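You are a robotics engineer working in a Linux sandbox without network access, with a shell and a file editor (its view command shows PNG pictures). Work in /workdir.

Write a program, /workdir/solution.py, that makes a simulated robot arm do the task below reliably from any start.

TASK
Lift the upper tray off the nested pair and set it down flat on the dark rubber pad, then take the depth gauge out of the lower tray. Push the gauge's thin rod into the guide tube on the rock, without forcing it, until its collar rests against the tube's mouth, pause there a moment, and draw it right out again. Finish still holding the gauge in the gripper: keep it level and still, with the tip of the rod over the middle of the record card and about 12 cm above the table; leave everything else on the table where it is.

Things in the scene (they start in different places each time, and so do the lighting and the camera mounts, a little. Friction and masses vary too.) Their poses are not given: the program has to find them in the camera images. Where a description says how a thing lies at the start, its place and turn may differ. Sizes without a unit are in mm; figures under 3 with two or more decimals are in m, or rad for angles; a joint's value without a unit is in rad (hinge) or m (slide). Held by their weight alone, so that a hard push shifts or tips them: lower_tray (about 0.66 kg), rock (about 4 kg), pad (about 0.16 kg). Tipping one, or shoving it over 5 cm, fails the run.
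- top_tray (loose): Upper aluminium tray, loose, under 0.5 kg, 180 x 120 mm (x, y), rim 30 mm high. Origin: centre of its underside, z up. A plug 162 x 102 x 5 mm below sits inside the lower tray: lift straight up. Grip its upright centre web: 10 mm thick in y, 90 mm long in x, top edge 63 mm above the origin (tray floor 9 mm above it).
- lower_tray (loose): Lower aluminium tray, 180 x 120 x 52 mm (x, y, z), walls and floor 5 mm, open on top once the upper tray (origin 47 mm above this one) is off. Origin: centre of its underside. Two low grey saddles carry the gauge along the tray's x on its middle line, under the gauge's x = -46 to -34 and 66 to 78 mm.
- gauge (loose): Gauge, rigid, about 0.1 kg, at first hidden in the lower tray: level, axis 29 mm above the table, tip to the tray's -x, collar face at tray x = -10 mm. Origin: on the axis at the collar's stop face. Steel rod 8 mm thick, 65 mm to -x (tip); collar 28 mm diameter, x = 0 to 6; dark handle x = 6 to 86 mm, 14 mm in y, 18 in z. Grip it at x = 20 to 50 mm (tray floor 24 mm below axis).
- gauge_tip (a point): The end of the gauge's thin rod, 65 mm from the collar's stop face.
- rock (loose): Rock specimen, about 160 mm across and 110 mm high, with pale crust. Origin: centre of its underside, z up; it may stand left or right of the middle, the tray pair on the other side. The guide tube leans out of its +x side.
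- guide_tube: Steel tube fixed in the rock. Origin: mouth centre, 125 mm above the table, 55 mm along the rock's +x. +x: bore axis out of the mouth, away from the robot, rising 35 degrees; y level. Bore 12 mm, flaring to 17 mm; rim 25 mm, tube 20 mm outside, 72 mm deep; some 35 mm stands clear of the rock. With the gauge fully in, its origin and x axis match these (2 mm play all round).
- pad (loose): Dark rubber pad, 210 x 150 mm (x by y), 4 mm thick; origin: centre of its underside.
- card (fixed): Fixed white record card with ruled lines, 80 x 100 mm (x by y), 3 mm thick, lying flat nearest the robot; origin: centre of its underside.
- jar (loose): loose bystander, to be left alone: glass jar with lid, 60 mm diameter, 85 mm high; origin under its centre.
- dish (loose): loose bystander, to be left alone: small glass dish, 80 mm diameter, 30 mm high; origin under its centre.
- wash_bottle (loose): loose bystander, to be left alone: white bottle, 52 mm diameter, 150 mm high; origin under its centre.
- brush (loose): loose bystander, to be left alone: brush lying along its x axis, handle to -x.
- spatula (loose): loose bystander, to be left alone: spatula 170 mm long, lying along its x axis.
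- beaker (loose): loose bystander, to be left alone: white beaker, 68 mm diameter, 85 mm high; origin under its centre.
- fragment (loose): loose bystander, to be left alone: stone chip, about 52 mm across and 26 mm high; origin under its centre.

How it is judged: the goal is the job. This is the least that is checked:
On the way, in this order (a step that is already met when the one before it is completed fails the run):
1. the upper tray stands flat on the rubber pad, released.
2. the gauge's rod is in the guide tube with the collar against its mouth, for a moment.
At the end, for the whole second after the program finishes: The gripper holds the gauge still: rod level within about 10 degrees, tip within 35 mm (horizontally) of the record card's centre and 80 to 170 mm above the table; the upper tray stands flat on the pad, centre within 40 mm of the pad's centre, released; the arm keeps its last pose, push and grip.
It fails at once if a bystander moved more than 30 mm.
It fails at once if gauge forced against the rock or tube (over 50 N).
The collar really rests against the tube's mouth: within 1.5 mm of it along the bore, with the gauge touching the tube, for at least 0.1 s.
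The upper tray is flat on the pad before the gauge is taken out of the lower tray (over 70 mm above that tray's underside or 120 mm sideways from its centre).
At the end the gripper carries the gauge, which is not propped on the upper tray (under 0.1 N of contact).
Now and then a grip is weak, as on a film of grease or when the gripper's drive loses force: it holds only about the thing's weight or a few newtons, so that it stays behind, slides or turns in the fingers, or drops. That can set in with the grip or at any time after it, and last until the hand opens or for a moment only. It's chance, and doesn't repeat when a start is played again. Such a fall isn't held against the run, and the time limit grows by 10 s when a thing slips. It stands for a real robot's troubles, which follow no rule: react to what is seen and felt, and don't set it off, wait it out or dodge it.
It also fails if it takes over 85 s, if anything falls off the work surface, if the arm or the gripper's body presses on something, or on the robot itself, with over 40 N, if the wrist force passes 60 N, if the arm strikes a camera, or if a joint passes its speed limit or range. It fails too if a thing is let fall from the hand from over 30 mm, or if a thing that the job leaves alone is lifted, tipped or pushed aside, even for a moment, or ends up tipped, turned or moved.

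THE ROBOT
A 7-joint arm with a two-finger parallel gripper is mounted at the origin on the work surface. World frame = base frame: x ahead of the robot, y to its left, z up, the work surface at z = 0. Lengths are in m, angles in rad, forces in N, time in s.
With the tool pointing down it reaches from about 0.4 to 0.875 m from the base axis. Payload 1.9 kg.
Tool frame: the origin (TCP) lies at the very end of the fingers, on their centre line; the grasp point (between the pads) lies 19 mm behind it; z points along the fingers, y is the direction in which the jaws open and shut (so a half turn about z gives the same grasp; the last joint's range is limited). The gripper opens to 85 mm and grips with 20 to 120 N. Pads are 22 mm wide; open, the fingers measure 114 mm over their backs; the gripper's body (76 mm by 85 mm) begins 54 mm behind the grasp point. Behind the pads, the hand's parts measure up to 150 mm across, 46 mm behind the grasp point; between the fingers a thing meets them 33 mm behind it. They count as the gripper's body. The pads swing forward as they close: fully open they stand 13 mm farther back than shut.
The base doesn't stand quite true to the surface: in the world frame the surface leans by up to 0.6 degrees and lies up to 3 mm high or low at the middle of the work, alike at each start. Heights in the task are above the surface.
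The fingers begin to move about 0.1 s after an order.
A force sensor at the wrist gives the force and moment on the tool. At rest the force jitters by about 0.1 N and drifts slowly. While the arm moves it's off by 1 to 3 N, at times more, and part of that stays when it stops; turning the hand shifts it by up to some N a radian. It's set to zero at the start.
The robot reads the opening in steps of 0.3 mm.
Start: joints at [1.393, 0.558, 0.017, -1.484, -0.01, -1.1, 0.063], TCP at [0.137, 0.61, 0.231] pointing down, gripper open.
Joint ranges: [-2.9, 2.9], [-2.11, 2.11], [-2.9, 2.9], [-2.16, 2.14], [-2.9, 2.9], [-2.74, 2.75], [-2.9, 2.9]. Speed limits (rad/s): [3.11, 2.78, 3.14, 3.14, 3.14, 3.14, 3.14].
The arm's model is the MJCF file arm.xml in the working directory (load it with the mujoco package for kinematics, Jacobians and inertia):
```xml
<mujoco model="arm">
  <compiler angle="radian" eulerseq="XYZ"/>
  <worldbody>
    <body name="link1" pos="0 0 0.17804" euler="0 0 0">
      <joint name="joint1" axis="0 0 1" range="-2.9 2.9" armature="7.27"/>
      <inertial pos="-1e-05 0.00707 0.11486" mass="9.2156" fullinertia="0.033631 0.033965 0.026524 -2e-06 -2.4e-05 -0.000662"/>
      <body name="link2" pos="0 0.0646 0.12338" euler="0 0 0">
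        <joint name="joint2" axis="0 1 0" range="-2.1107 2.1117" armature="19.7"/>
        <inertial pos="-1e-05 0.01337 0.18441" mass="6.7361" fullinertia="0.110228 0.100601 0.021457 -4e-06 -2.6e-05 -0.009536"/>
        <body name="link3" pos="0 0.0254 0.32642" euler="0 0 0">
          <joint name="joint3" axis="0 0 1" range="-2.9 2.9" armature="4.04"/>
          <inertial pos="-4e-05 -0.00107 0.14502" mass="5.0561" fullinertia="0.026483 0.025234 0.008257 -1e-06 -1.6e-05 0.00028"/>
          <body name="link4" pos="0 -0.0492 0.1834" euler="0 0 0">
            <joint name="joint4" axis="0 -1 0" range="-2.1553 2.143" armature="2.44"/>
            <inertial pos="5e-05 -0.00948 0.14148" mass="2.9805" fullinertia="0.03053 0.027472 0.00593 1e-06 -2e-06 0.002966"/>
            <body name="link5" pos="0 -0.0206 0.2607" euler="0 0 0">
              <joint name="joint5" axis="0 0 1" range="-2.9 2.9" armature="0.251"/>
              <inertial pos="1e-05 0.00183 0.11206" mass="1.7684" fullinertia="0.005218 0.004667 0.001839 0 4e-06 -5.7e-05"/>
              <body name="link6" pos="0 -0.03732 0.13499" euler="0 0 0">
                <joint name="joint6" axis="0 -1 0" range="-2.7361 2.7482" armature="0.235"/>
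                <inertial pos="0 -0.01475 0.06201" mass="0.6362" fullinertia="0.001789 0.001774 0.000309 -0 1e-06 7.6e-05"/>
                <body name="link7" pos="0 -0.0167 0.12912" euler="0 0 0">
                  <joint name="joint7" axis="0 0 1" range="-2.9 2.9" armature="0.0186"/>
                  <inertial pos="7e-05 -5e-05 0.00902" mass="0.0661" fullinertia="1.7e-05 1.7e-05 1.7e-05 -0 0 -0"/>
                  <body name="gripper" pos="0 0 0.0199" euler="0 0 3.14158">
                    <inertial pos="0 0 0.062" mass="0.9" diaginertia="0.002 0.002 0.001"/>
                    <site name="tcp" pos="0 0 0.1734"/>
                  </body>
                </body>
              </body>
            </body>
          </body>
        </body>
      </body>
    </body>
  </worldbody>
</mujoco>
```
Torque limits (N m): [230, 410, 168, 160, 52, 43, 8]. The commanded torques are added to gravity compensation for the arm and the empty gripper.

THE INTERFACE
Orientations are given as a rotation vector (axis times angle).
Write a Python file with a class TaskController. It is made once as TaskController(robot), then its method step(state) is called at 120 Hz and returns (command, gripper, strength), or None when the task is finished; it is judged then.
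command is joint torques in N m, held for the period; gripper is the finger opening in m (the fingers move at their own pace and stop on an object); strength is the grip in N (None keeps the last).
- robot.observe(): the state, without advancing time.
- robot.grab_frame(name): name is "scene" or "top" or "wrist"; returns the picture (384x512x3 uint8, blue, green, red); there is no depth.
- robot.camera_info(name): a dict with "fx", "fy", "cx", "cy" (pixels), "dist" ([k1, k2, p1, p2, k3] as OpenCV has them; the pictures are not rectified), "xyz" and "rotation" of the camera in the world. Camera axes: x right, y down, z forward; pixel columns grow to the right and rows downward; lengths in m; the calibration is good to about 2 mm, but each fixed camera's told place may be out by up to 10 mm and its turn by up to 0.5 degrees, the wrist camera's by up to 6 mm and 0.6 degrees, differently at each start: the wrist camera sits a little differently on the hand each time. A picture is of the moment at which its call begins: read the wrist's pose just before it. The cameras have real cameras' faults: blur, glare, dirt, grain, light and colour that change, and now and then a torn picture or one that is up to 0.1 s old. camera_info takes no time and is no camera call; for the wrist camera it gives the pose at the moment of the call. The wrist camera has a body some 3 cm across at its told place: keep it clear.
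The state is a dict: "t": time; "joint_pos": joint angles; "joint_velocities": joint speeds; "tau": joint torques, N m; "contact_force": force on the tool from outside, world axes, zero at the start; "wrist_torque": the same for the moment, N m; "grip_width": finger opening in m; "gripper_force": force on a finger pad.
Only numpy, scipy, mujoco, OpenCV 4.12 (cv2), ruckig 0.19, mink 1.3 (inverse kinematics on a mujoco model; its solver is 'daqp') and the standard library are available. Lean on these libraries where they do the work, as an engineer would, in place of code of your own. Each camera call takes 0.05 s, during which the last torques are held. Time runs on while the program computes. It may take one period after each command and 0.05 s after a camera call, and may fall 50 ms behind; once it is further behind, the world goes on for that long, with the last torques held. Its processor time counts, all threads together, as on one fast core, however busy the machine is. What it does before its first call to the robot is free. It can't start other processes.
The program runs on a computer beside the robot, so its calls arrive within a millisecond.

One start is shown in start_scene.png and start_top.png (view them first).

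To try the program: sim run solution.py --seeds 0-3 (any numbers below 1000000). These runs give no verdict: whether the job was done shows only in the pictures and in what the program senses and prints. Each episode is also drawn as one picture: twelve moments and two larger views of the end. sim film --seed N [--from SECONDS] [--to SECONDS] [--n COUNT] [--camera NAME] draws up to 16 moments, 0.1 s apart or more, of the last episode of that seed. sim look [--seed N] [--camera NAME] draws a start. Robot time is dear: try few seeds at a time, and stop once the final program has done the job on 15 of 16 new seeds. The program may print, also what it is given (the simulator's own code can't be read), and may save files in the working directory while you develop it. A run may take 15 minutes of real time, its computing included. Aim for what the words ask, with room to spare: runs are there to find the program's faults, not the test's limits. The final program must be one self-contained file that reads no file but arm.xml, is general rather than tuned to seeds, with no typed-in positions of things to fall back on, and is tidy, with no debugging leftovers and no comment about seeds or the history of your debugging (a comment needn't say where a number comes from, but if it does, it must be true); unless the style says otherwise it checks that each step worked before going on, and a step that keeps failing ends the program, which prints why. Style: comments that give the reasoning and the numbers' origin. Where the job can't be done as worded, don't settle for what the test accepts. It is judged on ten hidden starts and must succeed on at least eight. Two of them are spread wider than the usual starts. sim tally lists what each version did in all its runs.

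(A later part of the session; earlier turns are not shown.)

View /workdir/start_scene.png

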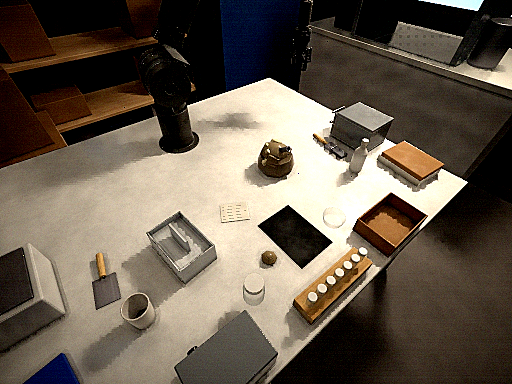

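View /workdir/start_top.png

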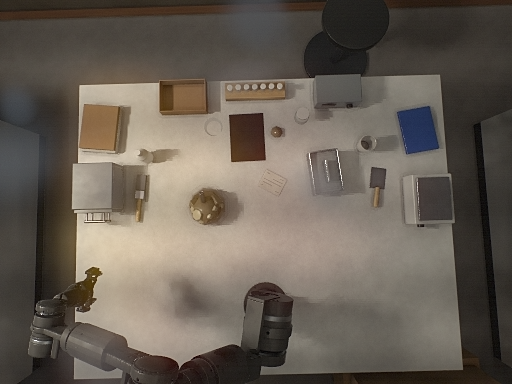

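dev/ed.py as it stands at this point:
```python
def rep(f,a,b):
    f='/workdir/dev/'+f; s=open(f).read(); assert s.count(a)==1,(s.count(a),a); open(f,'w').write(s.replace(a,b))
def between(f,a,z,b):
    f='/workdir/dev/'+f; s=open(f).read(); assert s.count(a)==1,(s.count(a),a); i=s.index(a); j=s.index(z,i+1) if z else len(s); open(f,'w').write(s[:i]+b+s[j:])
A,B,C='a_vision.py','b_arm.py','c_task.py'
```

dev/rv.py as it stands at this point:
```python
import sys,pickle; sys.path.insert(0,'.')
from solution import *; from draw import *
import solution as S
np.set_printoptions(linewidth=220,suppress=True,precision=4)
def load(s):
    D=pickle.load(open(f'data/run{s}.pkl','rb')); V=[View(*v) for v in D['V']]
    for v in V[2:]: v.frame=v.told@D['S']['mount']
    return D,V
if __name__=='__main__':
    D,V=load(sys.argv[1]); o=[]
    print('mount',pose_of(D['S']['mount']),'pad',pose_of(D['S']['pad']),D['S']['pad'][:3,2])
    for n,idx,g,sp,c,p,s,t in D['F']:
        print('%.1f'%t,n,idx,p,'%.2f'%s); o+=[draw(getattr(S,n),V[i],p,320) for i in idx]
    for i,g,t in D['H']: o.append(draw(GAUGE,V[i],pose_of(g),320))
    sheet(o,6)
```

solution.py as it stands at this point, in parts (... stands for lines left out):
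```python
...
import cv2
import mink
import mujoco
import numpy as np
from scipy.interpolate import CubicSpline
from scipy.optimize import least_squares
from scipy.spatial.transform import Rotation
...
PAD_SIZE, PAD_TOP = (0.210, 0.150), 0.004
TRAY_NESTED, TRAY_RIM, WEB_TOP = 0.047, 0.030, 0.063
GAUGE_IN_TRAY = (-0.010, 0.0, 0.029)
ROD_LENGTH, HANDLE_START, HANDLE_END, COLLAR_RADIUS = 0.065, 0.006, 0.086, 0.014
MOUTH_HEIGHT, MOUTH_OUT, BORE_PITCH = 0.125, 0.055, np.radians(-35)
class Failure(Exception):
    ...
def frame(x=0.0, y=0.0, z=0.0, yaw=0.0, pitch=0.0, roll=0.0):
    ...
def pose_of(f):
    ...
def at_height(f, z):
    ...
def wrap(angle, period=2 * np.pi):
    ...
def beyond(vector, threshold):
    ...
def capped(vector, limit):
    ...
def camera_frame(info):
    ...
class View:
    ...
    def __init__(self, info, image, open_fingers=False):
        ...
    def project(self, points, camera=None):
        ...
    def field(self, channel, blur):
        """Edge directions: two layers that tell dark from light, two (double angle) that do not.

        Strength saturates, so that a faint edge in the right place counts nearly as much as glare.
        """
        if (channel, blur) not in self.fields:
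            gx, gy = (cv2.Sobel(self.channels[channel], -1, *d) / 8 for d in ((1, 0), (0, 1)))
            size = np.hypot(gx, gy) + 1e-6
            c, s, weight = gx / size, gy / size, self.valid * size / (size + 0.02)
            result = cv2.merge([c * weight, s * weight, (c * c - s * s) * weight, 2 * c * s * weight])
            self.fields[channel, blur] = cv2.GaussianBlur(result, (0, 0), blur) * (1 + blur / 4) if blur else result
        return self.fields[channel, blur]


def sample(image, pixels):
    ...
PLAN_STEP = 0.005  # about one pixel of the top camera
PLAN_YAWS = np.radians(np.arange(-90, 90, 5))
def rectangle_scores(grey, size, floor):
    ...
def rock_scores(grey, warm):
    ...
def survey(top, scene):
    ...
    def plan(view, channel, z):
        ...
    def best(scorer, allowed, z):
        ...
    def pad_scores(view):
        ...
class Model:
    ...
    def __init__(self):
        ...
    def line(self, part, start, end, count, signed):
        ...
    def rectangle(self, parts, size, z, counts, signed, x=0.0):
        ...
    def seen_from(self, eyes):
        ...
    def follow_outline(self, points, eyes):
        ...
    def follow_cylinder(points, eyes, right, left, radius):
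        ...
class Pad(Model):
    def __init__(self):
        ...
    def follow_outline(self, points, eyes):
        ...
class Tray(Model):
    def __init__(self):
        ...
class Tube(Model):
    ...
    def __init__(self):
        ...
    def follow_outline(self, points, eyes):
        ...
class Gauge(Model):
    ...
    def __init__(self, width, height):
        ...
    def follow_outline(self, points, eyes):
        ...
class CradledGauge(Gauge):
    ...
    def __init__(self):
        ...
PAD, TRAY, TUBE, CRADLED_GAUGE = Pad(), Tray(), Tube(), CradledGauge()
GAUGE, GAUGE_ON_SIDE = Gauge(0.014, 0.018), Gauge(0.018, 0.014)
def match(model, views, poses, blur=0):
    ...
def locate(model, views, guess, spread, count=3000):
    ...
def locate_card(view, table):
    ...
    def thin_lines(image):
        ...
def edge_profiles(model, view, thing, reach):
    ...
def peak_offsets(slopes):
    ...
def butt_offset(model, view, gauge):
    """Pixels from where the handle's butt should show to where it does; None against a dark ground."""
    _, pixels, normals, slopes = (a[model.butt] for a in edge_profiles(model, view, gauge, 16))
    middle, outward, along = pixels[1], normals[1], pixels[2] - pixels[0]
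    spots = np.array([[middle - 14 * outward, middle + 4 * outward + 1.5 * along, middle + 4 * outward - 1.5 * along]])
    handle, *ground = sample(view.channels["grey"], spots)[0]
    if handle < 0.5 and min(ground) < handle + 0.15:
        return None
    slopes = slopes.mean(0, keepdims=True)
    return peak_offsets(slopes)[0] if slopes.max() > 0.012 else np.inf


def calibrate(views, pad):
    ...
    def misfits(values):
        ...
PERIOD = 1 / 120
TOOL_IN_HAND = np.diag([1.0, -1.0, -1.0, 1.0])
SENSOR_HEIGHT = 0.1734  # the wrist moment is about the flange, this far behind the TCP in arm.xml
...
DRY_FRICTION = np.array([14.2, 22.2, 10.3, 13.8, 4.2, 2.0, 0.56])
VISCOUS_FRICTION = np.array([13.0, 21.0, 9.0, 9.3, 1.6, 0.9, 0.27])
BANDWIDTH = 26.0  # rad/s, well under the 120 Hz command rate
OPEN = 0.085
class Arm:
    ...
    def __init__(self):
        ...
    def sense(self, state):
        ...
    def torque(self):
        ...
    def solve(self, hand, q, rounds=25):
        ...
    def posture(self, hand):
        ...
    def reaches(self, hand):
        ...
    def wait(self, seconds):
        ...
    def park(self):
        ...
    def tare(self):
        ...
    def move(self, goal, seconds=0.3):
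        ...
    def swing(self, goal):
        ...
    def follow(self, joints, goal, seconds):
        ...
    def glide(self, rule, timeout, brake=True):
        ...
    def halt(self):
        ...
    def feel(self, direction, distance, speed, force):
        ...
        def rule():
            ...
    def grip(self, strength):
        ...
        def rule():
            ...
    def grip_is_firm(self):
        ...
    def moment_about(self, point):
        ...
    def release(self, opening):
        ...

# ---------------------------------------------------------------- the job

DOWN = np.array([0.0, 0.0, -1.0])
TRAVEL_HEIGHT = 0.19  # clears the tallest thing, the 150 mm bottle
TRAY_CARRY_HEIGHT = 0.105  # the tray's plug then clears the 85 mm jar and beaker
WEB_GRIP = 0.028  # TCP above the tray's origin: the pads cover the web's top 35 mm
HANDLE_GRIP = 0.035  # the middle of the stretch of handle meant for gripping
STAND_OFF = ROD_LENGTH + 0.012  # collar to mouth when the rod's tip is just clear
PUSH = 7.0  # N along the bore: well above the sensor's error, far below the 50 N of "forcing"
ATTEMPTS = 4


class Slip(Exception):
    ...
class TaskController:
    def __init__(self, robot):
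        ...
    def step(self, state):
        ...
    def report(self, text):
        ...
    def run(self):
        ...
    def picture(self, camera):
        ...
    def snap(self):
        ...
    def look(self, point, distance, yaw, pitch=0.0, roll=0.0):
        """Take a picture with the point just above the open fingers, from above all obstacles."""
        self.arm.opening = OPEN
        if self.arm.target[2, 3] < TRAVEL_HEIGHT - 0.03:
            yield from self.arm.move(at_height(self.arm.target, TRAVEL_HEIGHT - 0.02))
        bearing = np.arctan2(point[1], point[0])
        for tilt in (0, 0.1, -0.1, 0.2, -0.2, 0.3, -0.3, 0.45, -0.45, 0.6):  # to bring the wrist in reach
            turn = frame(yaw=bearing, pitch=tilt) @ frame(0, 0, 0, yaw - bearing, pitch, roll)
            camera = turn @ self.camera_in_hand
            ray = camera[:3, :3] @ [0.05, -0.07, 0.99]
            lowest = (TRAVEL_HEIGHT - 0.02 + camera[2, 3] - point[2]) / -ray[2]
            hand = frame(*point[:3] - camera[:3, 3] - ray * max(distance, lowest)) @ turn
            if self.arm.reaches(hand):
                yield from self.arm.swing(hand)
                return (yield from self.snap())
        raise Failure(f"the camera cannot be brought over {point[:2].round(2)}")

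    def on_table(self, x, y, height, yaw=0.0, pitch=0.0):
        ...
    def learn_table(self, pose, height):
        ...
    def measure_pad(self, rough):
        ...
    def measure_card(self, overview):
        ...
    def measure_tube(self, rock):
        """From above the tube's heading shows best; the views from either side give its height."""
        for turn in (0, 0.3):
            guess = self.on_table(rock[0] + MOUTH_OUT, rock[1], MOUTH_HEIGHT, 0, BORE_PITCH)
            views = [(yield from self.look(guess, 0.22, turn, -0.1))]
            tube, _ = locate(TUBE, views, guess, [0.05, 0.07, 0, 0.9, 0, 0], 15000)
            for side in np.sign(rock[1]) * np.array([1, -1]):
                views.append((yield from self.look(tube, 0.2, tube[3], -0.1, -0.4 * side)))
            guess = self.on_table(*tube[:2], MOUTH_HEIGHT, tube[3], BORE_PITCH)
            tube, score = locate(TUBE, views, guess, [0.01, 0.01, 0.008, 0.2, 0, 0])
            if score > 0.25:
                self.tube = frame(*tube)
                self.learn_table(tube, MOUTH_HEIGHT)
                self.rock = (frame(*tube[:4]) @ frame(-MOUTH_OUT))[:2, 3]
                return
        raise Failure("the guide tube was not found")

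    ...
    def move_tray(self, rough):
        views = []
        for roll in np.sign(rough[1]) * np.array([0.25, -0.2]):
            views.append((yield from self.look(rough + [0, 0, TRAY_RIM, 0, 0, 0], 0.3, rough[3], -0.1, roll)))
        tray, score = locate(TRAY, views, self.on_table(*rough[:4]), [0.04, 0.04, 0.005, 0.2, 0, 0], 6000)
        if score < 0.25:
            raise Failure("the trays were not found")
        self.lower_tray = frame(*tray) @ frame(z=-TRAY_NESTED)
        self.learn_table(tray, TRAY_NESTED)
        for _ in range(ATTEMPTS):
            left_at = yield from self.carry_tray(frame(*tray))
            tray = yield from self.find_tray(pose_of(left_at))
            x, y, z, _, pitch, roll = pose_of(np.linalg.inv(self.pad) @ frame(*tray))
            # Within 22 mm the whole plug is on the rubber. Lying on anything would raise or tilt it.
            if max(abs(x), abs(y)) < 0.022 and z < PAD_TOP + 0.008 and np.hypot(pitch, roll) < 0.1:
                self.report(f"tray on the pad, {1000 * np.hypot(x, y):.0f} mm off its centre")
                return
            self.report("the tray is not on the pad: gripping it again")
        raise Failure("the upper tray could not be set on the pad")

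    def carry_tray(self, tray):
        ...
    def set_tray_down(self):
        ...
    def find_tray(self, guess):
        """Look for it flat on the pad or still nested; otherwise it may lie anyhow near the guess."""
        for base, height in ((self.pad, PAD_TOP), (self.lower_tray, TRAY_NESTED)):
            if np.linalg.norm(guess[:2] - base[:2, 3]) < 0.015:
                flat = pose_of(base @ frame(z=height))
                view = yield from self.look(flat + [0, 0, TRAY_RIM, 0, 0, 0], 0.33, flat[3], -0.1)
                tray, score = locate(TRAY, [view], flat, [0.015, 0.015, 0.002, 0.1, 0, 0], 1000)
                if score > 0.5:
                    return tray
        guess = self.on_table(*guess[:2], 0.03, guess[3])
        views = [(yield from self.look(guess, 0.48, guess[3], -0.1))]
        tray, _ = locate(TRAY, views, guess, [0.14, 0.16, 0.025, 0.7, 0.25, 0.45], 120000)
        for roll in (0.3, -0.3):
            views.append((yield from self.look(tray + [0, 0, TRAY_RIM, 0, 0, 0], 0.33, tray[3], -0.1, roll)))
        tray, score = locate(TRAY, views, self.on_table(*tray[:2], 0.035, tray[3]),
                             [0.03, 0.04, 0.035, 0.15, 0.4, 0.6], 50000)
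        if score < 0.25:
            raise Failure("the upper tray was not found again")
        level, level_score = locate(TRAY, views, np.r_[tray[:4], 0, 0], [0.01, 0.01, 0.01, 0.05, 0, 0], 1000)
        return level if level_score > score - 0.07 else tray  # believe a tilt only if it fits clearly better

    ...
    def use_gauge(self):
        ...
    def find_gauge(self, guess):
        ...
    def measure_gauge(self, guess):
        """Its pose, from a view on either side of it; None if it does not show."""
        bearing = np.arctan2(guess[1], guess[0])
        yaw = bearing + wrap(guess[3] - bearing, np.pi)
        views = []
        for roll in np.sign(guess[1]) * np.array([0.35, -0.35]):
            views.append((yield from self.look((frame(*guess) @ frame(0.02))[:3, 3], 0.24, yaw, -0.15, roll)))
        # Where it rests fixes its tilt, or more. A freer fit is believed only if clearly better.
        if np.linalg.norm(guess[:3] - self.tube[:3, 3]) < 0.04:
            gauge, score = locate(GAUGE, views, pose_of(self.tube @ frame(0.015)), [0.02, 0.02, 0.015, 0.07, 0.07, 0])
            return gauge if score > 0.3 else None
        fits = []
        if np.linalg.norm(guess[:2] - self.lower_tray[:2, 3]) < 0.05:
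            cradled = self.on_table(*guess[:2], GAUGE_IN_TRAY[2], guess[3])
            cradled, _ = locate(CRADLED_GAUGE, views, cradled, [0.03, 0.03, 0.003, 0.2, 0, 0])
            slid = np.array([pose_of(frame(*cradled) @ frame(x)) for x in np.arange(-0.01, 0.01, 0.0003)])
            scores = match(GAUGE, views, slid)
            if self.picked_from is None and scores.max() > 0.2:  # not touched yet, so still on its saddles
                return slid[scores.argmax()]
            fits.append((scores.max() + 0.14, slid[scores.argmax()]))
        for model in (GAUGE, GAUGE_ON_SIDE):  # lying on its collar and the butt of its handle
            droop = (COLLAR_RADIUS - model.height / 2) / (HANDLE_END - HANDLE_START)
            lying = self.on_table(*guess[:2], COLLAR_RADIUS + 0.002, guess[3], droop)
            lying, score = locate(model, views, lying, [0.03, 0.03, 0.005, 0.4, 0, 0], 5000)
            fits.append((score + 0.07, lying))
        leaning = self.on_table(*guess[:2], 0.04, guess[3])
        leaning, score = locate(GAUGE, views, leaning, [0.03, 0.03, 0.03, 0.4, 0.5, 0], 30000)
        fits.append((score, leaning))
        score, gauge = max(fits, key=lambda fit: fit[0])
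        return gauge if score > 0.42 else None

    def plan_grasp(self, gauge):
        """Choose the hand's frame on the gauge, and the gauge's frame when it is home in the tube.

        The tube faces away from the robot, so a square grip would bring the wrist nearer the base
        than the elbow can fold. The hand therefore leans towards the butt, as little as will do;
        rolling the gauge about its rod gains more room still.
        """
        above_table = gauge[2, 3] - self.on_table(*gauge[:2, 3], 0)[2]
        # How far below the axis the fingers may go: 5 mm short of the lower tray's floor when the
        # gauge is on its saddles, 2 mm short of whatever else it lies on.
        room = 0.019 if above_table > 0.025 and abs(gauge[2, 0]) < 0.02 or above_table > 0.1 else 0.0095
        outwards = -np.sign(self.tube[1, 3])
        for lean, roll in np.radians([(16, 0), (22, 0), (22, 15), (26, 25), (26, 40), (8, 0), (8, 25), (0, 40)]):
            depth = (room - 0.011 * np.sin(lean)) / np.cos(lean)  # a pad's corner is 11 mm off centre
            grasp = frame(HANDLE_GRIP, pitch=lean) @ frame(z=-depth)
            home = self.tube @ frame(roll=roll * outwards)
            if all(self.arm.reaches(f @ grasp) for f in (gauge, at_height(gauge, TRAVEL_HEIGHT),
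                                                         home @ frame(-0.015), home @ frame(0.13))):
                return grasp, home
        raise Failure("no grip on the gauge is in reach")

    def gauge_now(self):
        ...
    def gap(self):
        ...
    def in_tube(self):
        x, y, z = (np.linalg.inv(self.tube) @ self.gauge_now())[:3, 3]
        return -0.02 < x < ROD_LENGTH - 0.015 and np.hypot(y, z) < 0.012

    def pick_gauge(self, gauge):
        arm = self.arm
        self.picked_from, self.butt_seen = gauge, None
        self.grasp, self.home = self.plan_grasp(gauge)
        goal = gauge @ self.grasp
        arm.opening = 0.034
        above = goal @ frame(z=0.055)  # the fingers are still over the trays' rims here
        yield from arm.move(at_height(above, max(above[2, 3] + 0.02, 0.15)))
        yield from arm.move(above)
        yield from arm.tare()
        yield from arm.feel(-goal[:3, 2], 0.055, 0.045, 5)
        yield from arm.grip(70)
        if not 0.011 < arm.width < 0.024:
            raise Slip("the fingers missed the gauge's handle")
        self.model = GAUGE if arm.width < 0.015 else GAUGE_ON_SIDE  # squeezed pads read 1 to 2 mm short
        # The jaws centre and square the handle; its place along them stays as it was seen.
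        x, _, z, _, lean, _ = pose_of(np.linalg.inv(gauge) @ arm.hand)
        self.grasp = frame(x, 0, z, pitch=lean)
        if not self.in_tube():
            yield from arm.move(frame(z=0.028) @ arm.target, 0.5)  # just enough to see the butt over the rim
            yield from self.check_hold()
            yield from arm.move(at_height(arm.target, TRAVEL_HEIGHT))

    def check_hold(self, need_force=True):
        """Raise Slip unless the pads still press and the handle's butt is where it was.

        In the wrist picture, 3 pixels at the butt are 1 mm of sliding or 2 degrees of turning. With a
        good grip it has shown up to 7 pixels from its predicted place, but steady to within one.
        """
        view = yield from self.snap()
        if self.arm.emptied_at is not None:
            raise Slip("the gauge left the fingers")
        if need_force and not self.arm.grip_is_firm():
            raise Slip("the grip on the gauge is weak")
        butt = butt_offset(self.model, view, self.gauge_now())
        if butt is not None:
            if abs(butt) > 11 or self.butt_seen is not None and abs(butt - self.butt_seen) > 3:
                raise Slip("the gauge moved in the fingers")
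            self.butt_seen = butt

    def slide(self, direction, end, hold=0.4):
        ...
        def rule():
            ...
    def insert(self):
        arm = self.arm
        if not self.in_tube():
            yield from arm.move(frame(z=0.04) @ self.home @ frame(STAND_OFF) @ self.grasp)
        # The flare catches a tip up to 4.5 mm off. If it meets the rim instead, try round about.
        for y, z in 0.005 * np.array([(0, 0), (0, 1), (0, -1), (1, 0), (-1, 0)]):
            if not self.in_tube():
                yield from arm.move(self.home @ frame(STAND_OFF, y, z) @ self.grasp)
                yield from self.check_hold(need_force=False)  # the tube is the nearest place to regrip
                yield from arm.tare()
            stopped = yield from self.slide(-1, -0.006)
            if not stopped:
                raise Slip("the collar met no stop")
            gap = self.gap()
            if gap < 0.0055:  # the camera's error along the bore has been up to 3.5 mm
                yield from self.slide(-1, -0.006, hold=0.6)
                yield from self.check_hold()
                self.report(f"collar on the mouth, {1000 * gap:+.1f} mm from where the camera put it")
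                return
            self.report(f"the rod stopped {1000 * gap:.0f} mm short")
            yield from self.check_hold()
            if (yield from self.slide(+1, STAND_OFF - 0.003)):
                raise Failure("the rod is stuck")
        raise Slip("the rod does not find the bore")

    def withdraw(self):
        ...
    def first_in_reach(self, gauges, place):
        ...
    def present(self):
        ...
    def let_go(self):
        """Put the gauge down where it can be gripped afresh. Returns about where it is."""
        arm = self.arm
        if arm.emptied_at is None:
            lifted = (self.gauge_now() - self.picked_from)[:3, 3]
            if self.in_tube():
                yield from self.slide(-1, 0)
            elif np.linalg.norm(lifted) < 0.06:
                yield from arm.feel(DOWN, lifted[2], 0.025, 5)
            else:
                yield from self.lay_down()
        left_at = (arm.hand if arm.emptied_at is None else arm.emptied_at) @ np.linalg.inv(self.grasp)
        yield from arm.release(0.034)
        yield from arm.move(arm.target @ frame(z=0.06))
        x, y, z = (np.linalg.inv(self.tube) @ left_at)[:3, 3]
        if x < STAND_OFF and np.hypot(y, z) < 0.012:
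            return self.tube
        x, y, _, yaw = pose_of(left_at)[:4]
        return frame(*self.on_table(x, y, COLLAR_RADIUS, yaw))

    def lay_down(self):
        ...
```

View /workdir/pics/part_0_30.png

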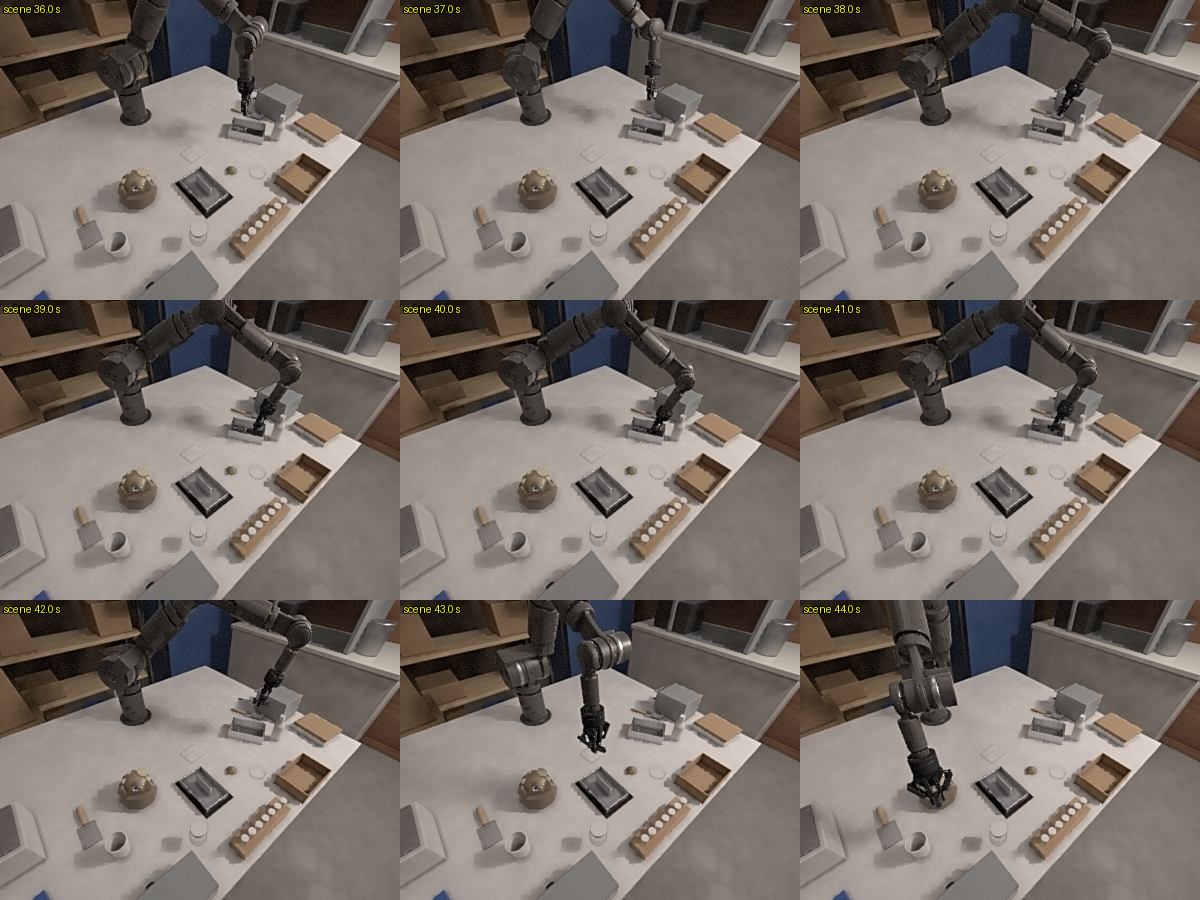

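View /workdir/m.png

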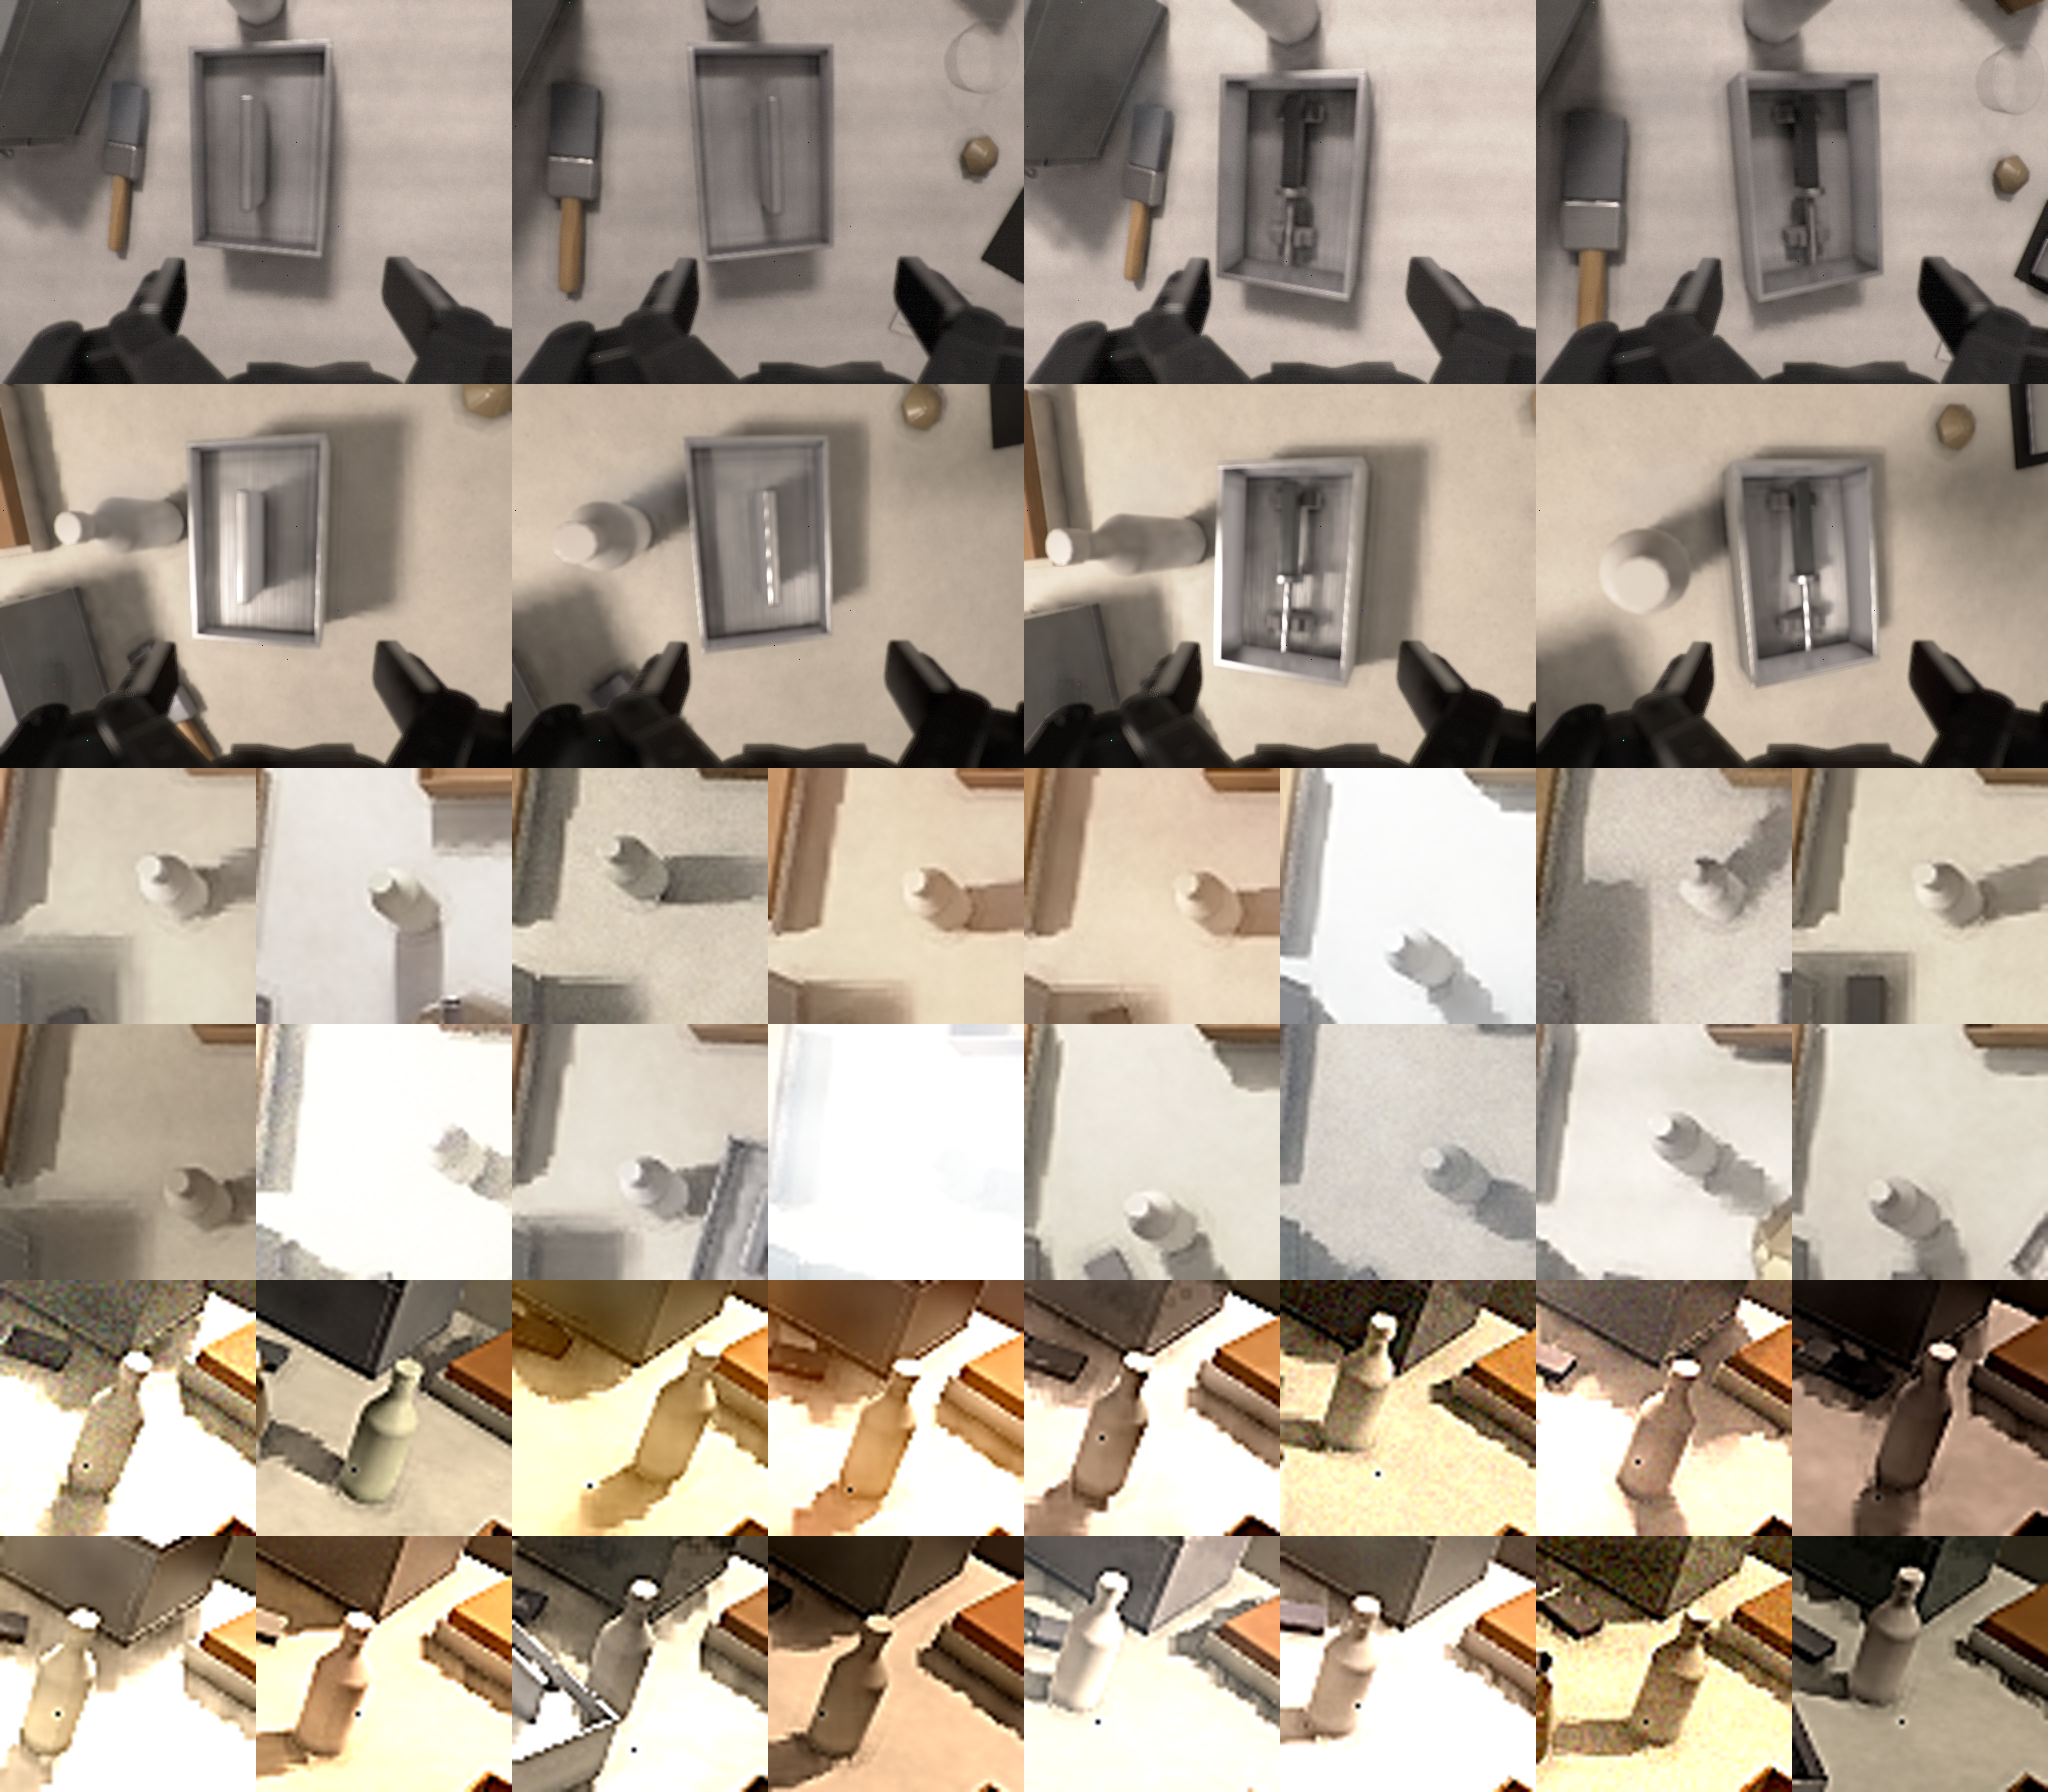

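```bash
cd /workdir/dev; python - <<'E'
from ed import *
rep(A,'''            gx, gy = (cv2.Sobel(self.channels[channel], -1, *d) / 8 for d in ((1, 0), (0, 1)))
''','''            image = self.channels[channel]
            if channel == "warm":  # a smear on the lens is bluish like steel, but has no sharp edge
                image = image - cv2.GaussianBlur(image, (0, 0), 6)
            gx, gy = (cv2.Sobel(image, -1, *d) / 8 for d in ((1, 0), (0, 1)))
''')
rep(C,'''            ray = camera[:3, :3] @ [0.05, -0.07, 0.99]
''','''            ray = camera[:3, :3] @ [0.04 - 0.7 * roll, -0.07, 1]
''')
rep(C,'''"""Take a picture with the point just above the open fingers, from above all obstacles."""''','''"""Take a picture with the point just above the open fingers, from above all obstacles.

        Rolled views also put the point to one side, so that dirt on the lens cannot spoil them all.
        """''')
between(C,'        for turn in (0, 0.3):\n','''        raise Failure("the guide tube''','''        tube = guess = self.on_table(rock[0] + MOUTH_OUT, rock[1], MOUTH_HEIGHT, 0, BORE_PITCH)
        views = []
        for pitch, roll in ((-0.1, 0), (-0.1, -0.28), (-0.1, 0.28), (0.1, 0.14), (0.1, -0.14)):
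            views.append((yield from self.look(tube, 0.2, tube[3] / 2, pitch, roll * np.sign(rock[1]))))
            tube, _ = locate(TUBE, views, guess, [0.05, 0.07, 0.008 * (len(views) > 1), 0.9, 0, 0], 20000)
            scores = np.array([match(TUBE, [view], tube[None])[0] for view in views])
            clear = [view for view, score in zip(views, scores) if score > max(0.25, 0.6 * scores.max())]
            if len(clear) >= (3 if len(views) < 5 else 2):
                tube, _ = locate(TUBE, clear, self.on_table(*tube[:2], MOUTH_HEIGHT, tube[3], BORE_PITCH),
                                 [0.004, 0.004, 0.008, 0.1, 0, 0])
                self.tube = frame(*tube)
                self.learn_table(tube, MOUTH_HEIGHT)
                self.rock = (frame(*tube[:4]) @ frame(-MOUTH_OUT))[:2, 3]
                return
''')
rep(C,'np.array([0.25, -0.2])','np.array([0.17, -0.17])')
rep(C,'for roll in (0.3, -0.3):','for roll in (0.2, -0.2):')
rep(C,'np.array([0.35, -0.35])','np.array([0.24, -0.24])')
rep(C,'HANDLE_GRIP = 0.035  # the middle of the stretch of handle meant for gripping','HANDLE_GRIP = 0.027  # of the 20 to 50 mm allowed, near the balance point and keeping the camera close in')
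rep(C,'[(16, 0), (22, 0),','[(14, 0), (18, 0), (22, 0),')
rep(C,'''        above = goal @ frame(z=0.055)  # the''','''        above = gauge @ frame(z=0.052) @ self.grasp  # the''')
rep(C,'arm.feel(-goal[:3, 2], 0.055, 0.045, 5)','arm.feel(-gauge[:3, 2], 0.052, 0.045, 5)')
rep(C,'arm.move(arm.target @ frame(z=0.06))','arm.move(frame(z=0.06) @ arm.target)')
rep(C,'''            yield from arm.move(at_height(arm.target, TRAVEL_HEIGHT))
''','''            yield from arm.move(at_height(arm.target, TRAVEL_HEIGHT))
            yield from self.check_hold()
''')
rep(C,'abs(butt) > 11 or','abs(butt) > 15 or')
rep(C,'up to 7 pixels','up to 11 pixels')
rep(A,'gauge, 16))','gauge, 20))')
rep(A,'middle - 14 * outward','middle - 18 * outward')
rep(C,'-0.02 < x < ROD_LENGTH - 0.015','-0.02 < x < ROD_LENGTH - 0.025')
rep(C,'''                raise Failure("the rod is stuck")
''','''                raise Failure("the rod is stuck")
            if gap < ROD_LENGTH - 0.02:  # it was not the rim: the rod must have passed beside the tube
                break
''')
rep(C,'''            elif np.linalg.norm(lifted) < 0.06:
                yield from arm.feel(DOWN, lifted[2], 0.025, 5)
''','''            elif np.linalg.norm(lifted[:2]) < 0.005:  # still right above where it lay
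                if not (yield from arm.feel(DOWN, max(lifted[2] - 0.03, 0), 0.06, 5)):
                    yield from arm.feel(DOWN, min(lifted[2], 0.03), 0.025, 5)
''')
E
cd ..; cat dev/a_vision.py dev/b_arm.py dev/c_task.py > solution.py; cat > dev/t8.py <<'E'
from rv import *
for s in (31,901,2,9,10,11,14,15,16,17,30,32):
    D,V=load(s); g=D['F'][1][2]; old=D['F'][2][5]
    p1,s1=locate(TUBE,V[6:7],g,[.05,.07,0,.9,0,0],20000); p,sc=locate(TUBE,V[6:9],g,[.05,.07,.008,.9,0,0],20000)
    print(s,((p1-old)[:4]*1e3).round(1),((p-old)[:4]*1e3).round(1),np.array([match(TUBE,[v],p[None])[0] for v in V[6:9]]),'false',locate(TUBE,V[6:9],g+[-.06,0,0,0,0,0],[.02,.07,.008,.9,0,0],5000)[1])
E
python dev/t8.py; python dev/mock.py 60
```

```text
31 [    2.1    -4.4    -1.2 -1343.6] [    1.8    -4.3    -1.2 -1249.5] [0.2105 0.1343 0.0386] false 0.15096045
901 [  0.5  -0.6  -1.7 -37.1] [  0.1  -0.2   0.  -32.2] [0.4098 0.3168 0.4839] false 0.17104027
2 [-0.2 -0.  -2.5 22.9] [ 0.2 -0.1  0.1  0.9] [0.2818 0.2346 0.1521] false 0.117954165
9 [-0.1  0.2 -0.9 18.9] [ 0.  -0.  -0.1 -5.5] [0.436  0.3748 0.3629] false 0.095026106
10 [ -0.5  -0.4  -2.7 -11.1] [ 0.  -0.   0.  -1.9] [0.4928 0.5099 0.4715] false 0.11036521
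11 [-0.   0.2 -2.6 23.4] [0.2 0.  0.2 1. ] [0.2247 0.2493 0.3225] false 0.11589554
14 [ 0.3 -0.1  0.2 11. ] [ 0.  -0.   0.1 -2.8] [0.4659 0.4136 0.4339] false 0.14962116
15 [  0.1  -1.   -4.1 -69.3] [  0.   -0.4  -0.3 -80.6] [0.3975 0.3679 0.2196] false 0.10786322
16 [ 0.5 -0.3  0.9 -8.7] [0.1 0.  0.1 0.2] [0.444  0.3788 0.4588] false 0.12534279
17 [ 0.4 -0.2 -1.9 -1. ] [ 0.1 -0.   0.2 -7.9] [0.4835 0.4942 0.3561] false 0.115784645
30 [-0.  -0.5 -3.9 -4.2] [ 0.1 -0.1  0.1 -3. ] [0.4959 0.4615 0.4551] false 0.11981845
32 [ 0.9 -0.2  3.2 24. ] [0.1 0.  0.3 4. ] [0.4943 0.3651 0.4229] false 0.083088145
0 giving up: the guide tube was not found 13.7 2.2 0.03 [0.6  0.42 0.13] [ 0.58 -0.29  0.78] [ 0.53 -0.18] 0
1 giving up: the guide tube was not found 14.3 2.2 0.28 [ 0.44 -0.27  0.39] [ 0.49  0.29 -0.85] [0.52 0.01] 0
2 giving up: the guide tube was not found 13.4 2.2 0.04 [ 0.53  0.36 -0.37] [ 0.4  -0.21  0.28] [ 0.48 -0.13] 0
3 giving up: the guide tube was not found 13.7 2.2 0.22 [ 0.37  0.27 -0.03] [ 0.43 -0.33 -0.7 ] [0.45 0.01] 0
4 giving up: the guide tube was not found 13.2 2.2 0.03 [0.53 0.25 0.36] [ 0.43 -0.38  0.08] [ 0.55 -0.01] 0
5 giving up: the guide tube was not found 13.0 2.2 0.14 [ 0.36  0.25 -0.11] [ 0.4  -0.14  0.9 ] [ 0.5 -0.1] 0
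6 giving up: the guide tube was not found 14.7 2.2 0.03 [ 0.66 -0.33  0.21] [ 0.47  0.33 -0.68] [0.38 0.13] 0
7 giving up: the guide tube was not found 12.8 2.2 0.03 [ 0.44  0.41 -0.59] [ 0.6  -0.36 -0.06] [ 0.43 -0.08] 0
8 giving up: the guide tube was not found 12.8 2.2 0.03 [ 0.62  0.26 -0.07] [ 0.48 -0.15 -0.04] [ 0.42 -0.09] 0
9 giving up: the guide tube was not found 14.9 2.2 0.04 [ 0.57 -0.42  0.43] [ 0.63  0.13 -0.11] [ 0.47 -0.16] 0
10 giving up: the guide tube was not found 13.9 2.19 0.04 [0.5  0.17 0.23] [ 0.61 -0.25  0.82] [ 0.54 -0.06] 0
11 giving up: the guide tube was not found 14.6 2.2 0.03 [ 0.39 -0.43 -0.52] [0.42 0.4  0.22] [0.44 0.  ] 0
12 giving up: the guide tube was not found 13.1 2.2 0.04 [0.45 0.2  0.2 ] [ 0.41 -0.39  0.64] [0.37 0.01] 0
13 giving up: the guide tube was not found 12.8 2.2 0.03 [0.36 0.43 0.14] [ 0.38 -0.4   0.87] [0.43 0.11] 0
14 giving up: the guide tube was not found 14.5 2.2 0.04 [ 0.55 -0.31  0.31] [0.57 0.26 0.13] [ 0.52 -0.16] 0
15 giving up: the guide tube was not found 13.2 2.2 0.03 [0.52 0.18 0.26] [ 0.48 -0.26  0.86] [0.53 0.12] 0
16 giving up: the guide tube was not found 13.8 2.2 0.03 [0.54 0.14 0.45] [ 0.61 -0.14  0.54] [0.41 0.07] 0
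17 giving up: the guide tube was not found 13.9 2.2 0.03 [ 0.41  0.25 -0.09] [ 0.55 -0.33 -0.87] [0.42 0.04] 0
18 giving up: the guide tube was not found 13.0 2.2 0.03 [0.65 0.31 0.17] [ 0.54 -0.26 -0.68] [0.43 0.09] 0
19 giving up: the guide tube was not found 13.0 2.2 0.03 [0.44 0.36 0.34] [ 0.53 -0.22  0.75] [ 0.56 -0.02] 0
20 giving up: the guide tube was not found 13.9 2.2 0.04 [ 0.47  0.15 -0.48] [ 0.65 -0.33 -0.09] [ 0.5  -0.08] 0
21 giving up: the guide tube was not found 14.4 2.2 0.03 [ 0.54 -0.44 -0.09] [0.41 0.4  0.32] [0.41 0.06] 0
22 giving up: the guide tube was not found 13.7 2.19 0.03 [0.49 0.45 0.42] [ 0.61 -0.14  0.1 ] [ 0.49 -0.16] 0
23 giving up: the guide tube was not found 14.3 2.2 0.03 [ 0.55 -0.4  -0.36] [ 0.44  0.34 -0.05] [ 0.45 -0.05] 0
24 giving up: the guide tube was not found 14.5 2.19 0.04 [ 0.52 -0.31  0.45] [0.4  0.34 0.58] [ 0.51 -0.03] 0
25 giving up: the guide tube was not found 14.6 2.2 0.4 [0.34 0.19 0.59] [ 0.59 -0.15 -0.49] [0.52 0.15] 0
26 giving up: the guide tube was not found 13.6 2.2 0.03 [0.6  0.31 0.16] [ 0.43 -0.28 -0.58] [ 0.47 -0.06] 0
27 giving up: the guide tube was not found 14.5 2.2 0.03 [ 0.64 -0.38 -0.59] [0.44 0.2  0.8 ] [ 0.45 -0.11] 0
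28 giving up: the guide tube was not found 13.2 2.2 0.12 [0.36 0.24 0.45] [ 0.64 -0.28  0.51] [0.44 0.11] 0
29 giving up: the guide tube was not found 14.0 2.2 0.28 [ 0.38  0.14 -0.13] [ 0.48 -0.12 -0.47] [0.53 0.04] 0
30 giving up: the guide tube was not found 14.6 2.2 0.03 [ 0.59 -0.41 -0.21] [0.41 0.24 0.16] [0.42 0.05] 0
31 giving up: the guide tube was not found 14.4 2.2 0.03 [ 0.56  0.14 -0.54] [ 0.43 -0.41 -0.36] [0.49 0.17] 0
32 giving up: the guide tube was not found 13.1 2.19 0.03 [0.56 0.44 0.56] [ 0.56 -0.37 -0.07] [0.43 0.02] 0
33 giving up: the guide tube was not found 13.2 2.2 0.03 [0.53 0.24 0.31] [ 0.53 -0.18  0.03] [ 0.42 -0.16] 0
34 giving up: the guide tube was not found 14.1 2.2 0.04 [ 0.49 -0.38  0.46] [0.63 0.27 0.84] [0.55 0.06] 0
35 giving up: the guide tube was not found 14.4 2.2 0.29 [ 0.37 -0.13 -0.06] [0.63 0.36 0.73] [ 0.53 -0.12] 0
36 giving up: the guide tube was not found 14.4 2.2 0.03 [ 0.56 -0.29  0.04] [ 0.62  0.2  -0.64] [ 0.44 -0.03] 0
37 giving up: the guide tube was not found 14.1 2.2 0.04 [ 0.44 -0.27  0.58] [ 0.4   0.18 -0.71] [0.54 0.07] 0
38 giving up: the guide tube was not found 14.5 2.2 0.04 [ 0.64 -0.14  0.4 ] [ 0.51  0.25 -0.03] [ 0.4  -0.15] 0
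39 giving up: the guide tube was not found 13.3 2.2 0.03 [ 0.53  0.38 -0.42] [ 0.44 -0.41  0.3 ] [0.52 0.06] 0
40 giving up: the guide tube was not found 12.8 2.2 0.03 [ 0.56  0.43 -0.03] [ 0.47 -0.3   0.42] [ 0.39 -0.14] 0
41 giving up: the guide tube was not found 13.1 2.2 0.03 [0.61 0.24 0.01] [ 0.54 -0.22  0.22] [0.52 0.13] 0
42 giving up: the guide tube was not found 14.8 2.2 0.04 [ 0.37 -0.44  0.31] [ 0.59  0.16 -0.09] [0.44 0.15] 0
43 giving up: the guide tube was not found 13.7 2.2 0.04 [0.53 0.2  0.3 ] [ 0.45 -0.25 -0.09] [0.56 0.14] 0
44 giving up: the guide tube was not found 13.5 2.2 0.04 [ 0.39  0.4  -0.4 ] [ 0.47 -0.33  0.21] [ 0.56 -0.03] 0
45 giving up: the guide tube was not found 13.1 2.2 0.03 [0.5  0.38 0.36] [ 0.54 -0.25  0.31] [0.5  0.12] 0
46 giving up: the guide tube was not found 14.0 2.2 0.04 [0.64 0.16 0.16] [ 0.59 -0.28  0.45] [ 0.55 -0.  ] 0
47 giving up: the guide tube was not found 13.7 2.2 0.03 [ 0.65 -0.23 -0.36] [ 0.61  0.28 -0.58] [0.52 0.11] 0
48 giving up: the guide tube was not found 14.4 2.2 0.03 [ 0.55 -0.41  0.11] [ 0.52  0.36 -0.52] [ 0.39 -0.15] 0
49 giving up: the guide tube was not found 14.3 2.2 0.03 [ 0.55 -0.13  0.33] [ 0.65  0.28 -0.7 ] [0.55 0.05] 0
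50 giving up: the guide tube was not found 12.9 2.19 0.04 [ 0.42  0.34 -0.52] [ 0.53 -0.24 -0.42] [ 0.57 -0.04] 0
51 giving up: the guide tube was not found 14.6 2.2 0.03 [ 0.59 -0.2   0.37] [ 0.58  0.25 -0.01] [0.55 0.1 ] 0
52 giving up: the guide tube was not found 13.1 2.2 0.03 [ 0.52  0.44 -0.12] [ 0.39 -0.2   0.8 ] [ 0.55 -0.01] 0
53 giving up: the guide tube was not found 13.2 2.19 0.03 [0.37 0.34 0.38] [ 0.57 -0.42  0.48] [ 0.43 -0.07] 0
54 giving up: the guide tube was not found 14.2 2.2 0.04 [ 0.37 -0.28  0.2 ] [0.42 0.39 0.78] [0.46 0.08] 0
55 giving up: the guide tube was not found 13.0 2.2 0.03 [0.5  0.37 0.25] [ 0.64 -0.14 -0.02] [0.44 0.04] 0
56 giving up: the guide tube was not found 14.9 2.2 0.03 [ 0.51 -0.21  0.13] [ 0.48  0.3  -0.43] [0.38 0.03] 0
57 giving up: the guide tube was not found 14.5 2.2 0.04 [ 0.47 -0.18 -0.08] [ 0.58  0.21 -0.29] [ 0.41 -0.01] 0
58 giving up: the guide tube was not found 13.2 2.2 0.03 [ 0.61  0.17 -0.23] [ 0.42 -0.28  0.77] [ 0.48 -0.08] 0
59 giving up: the guide tube was not found 13.3 2.2 0.28 [ 0.4   0.18 -0.59] [ 0.65 -0.16  0.78] [0.46 0.07] 0
[13.75 14.6  14.9 ] (array([0]), array([60]))
```

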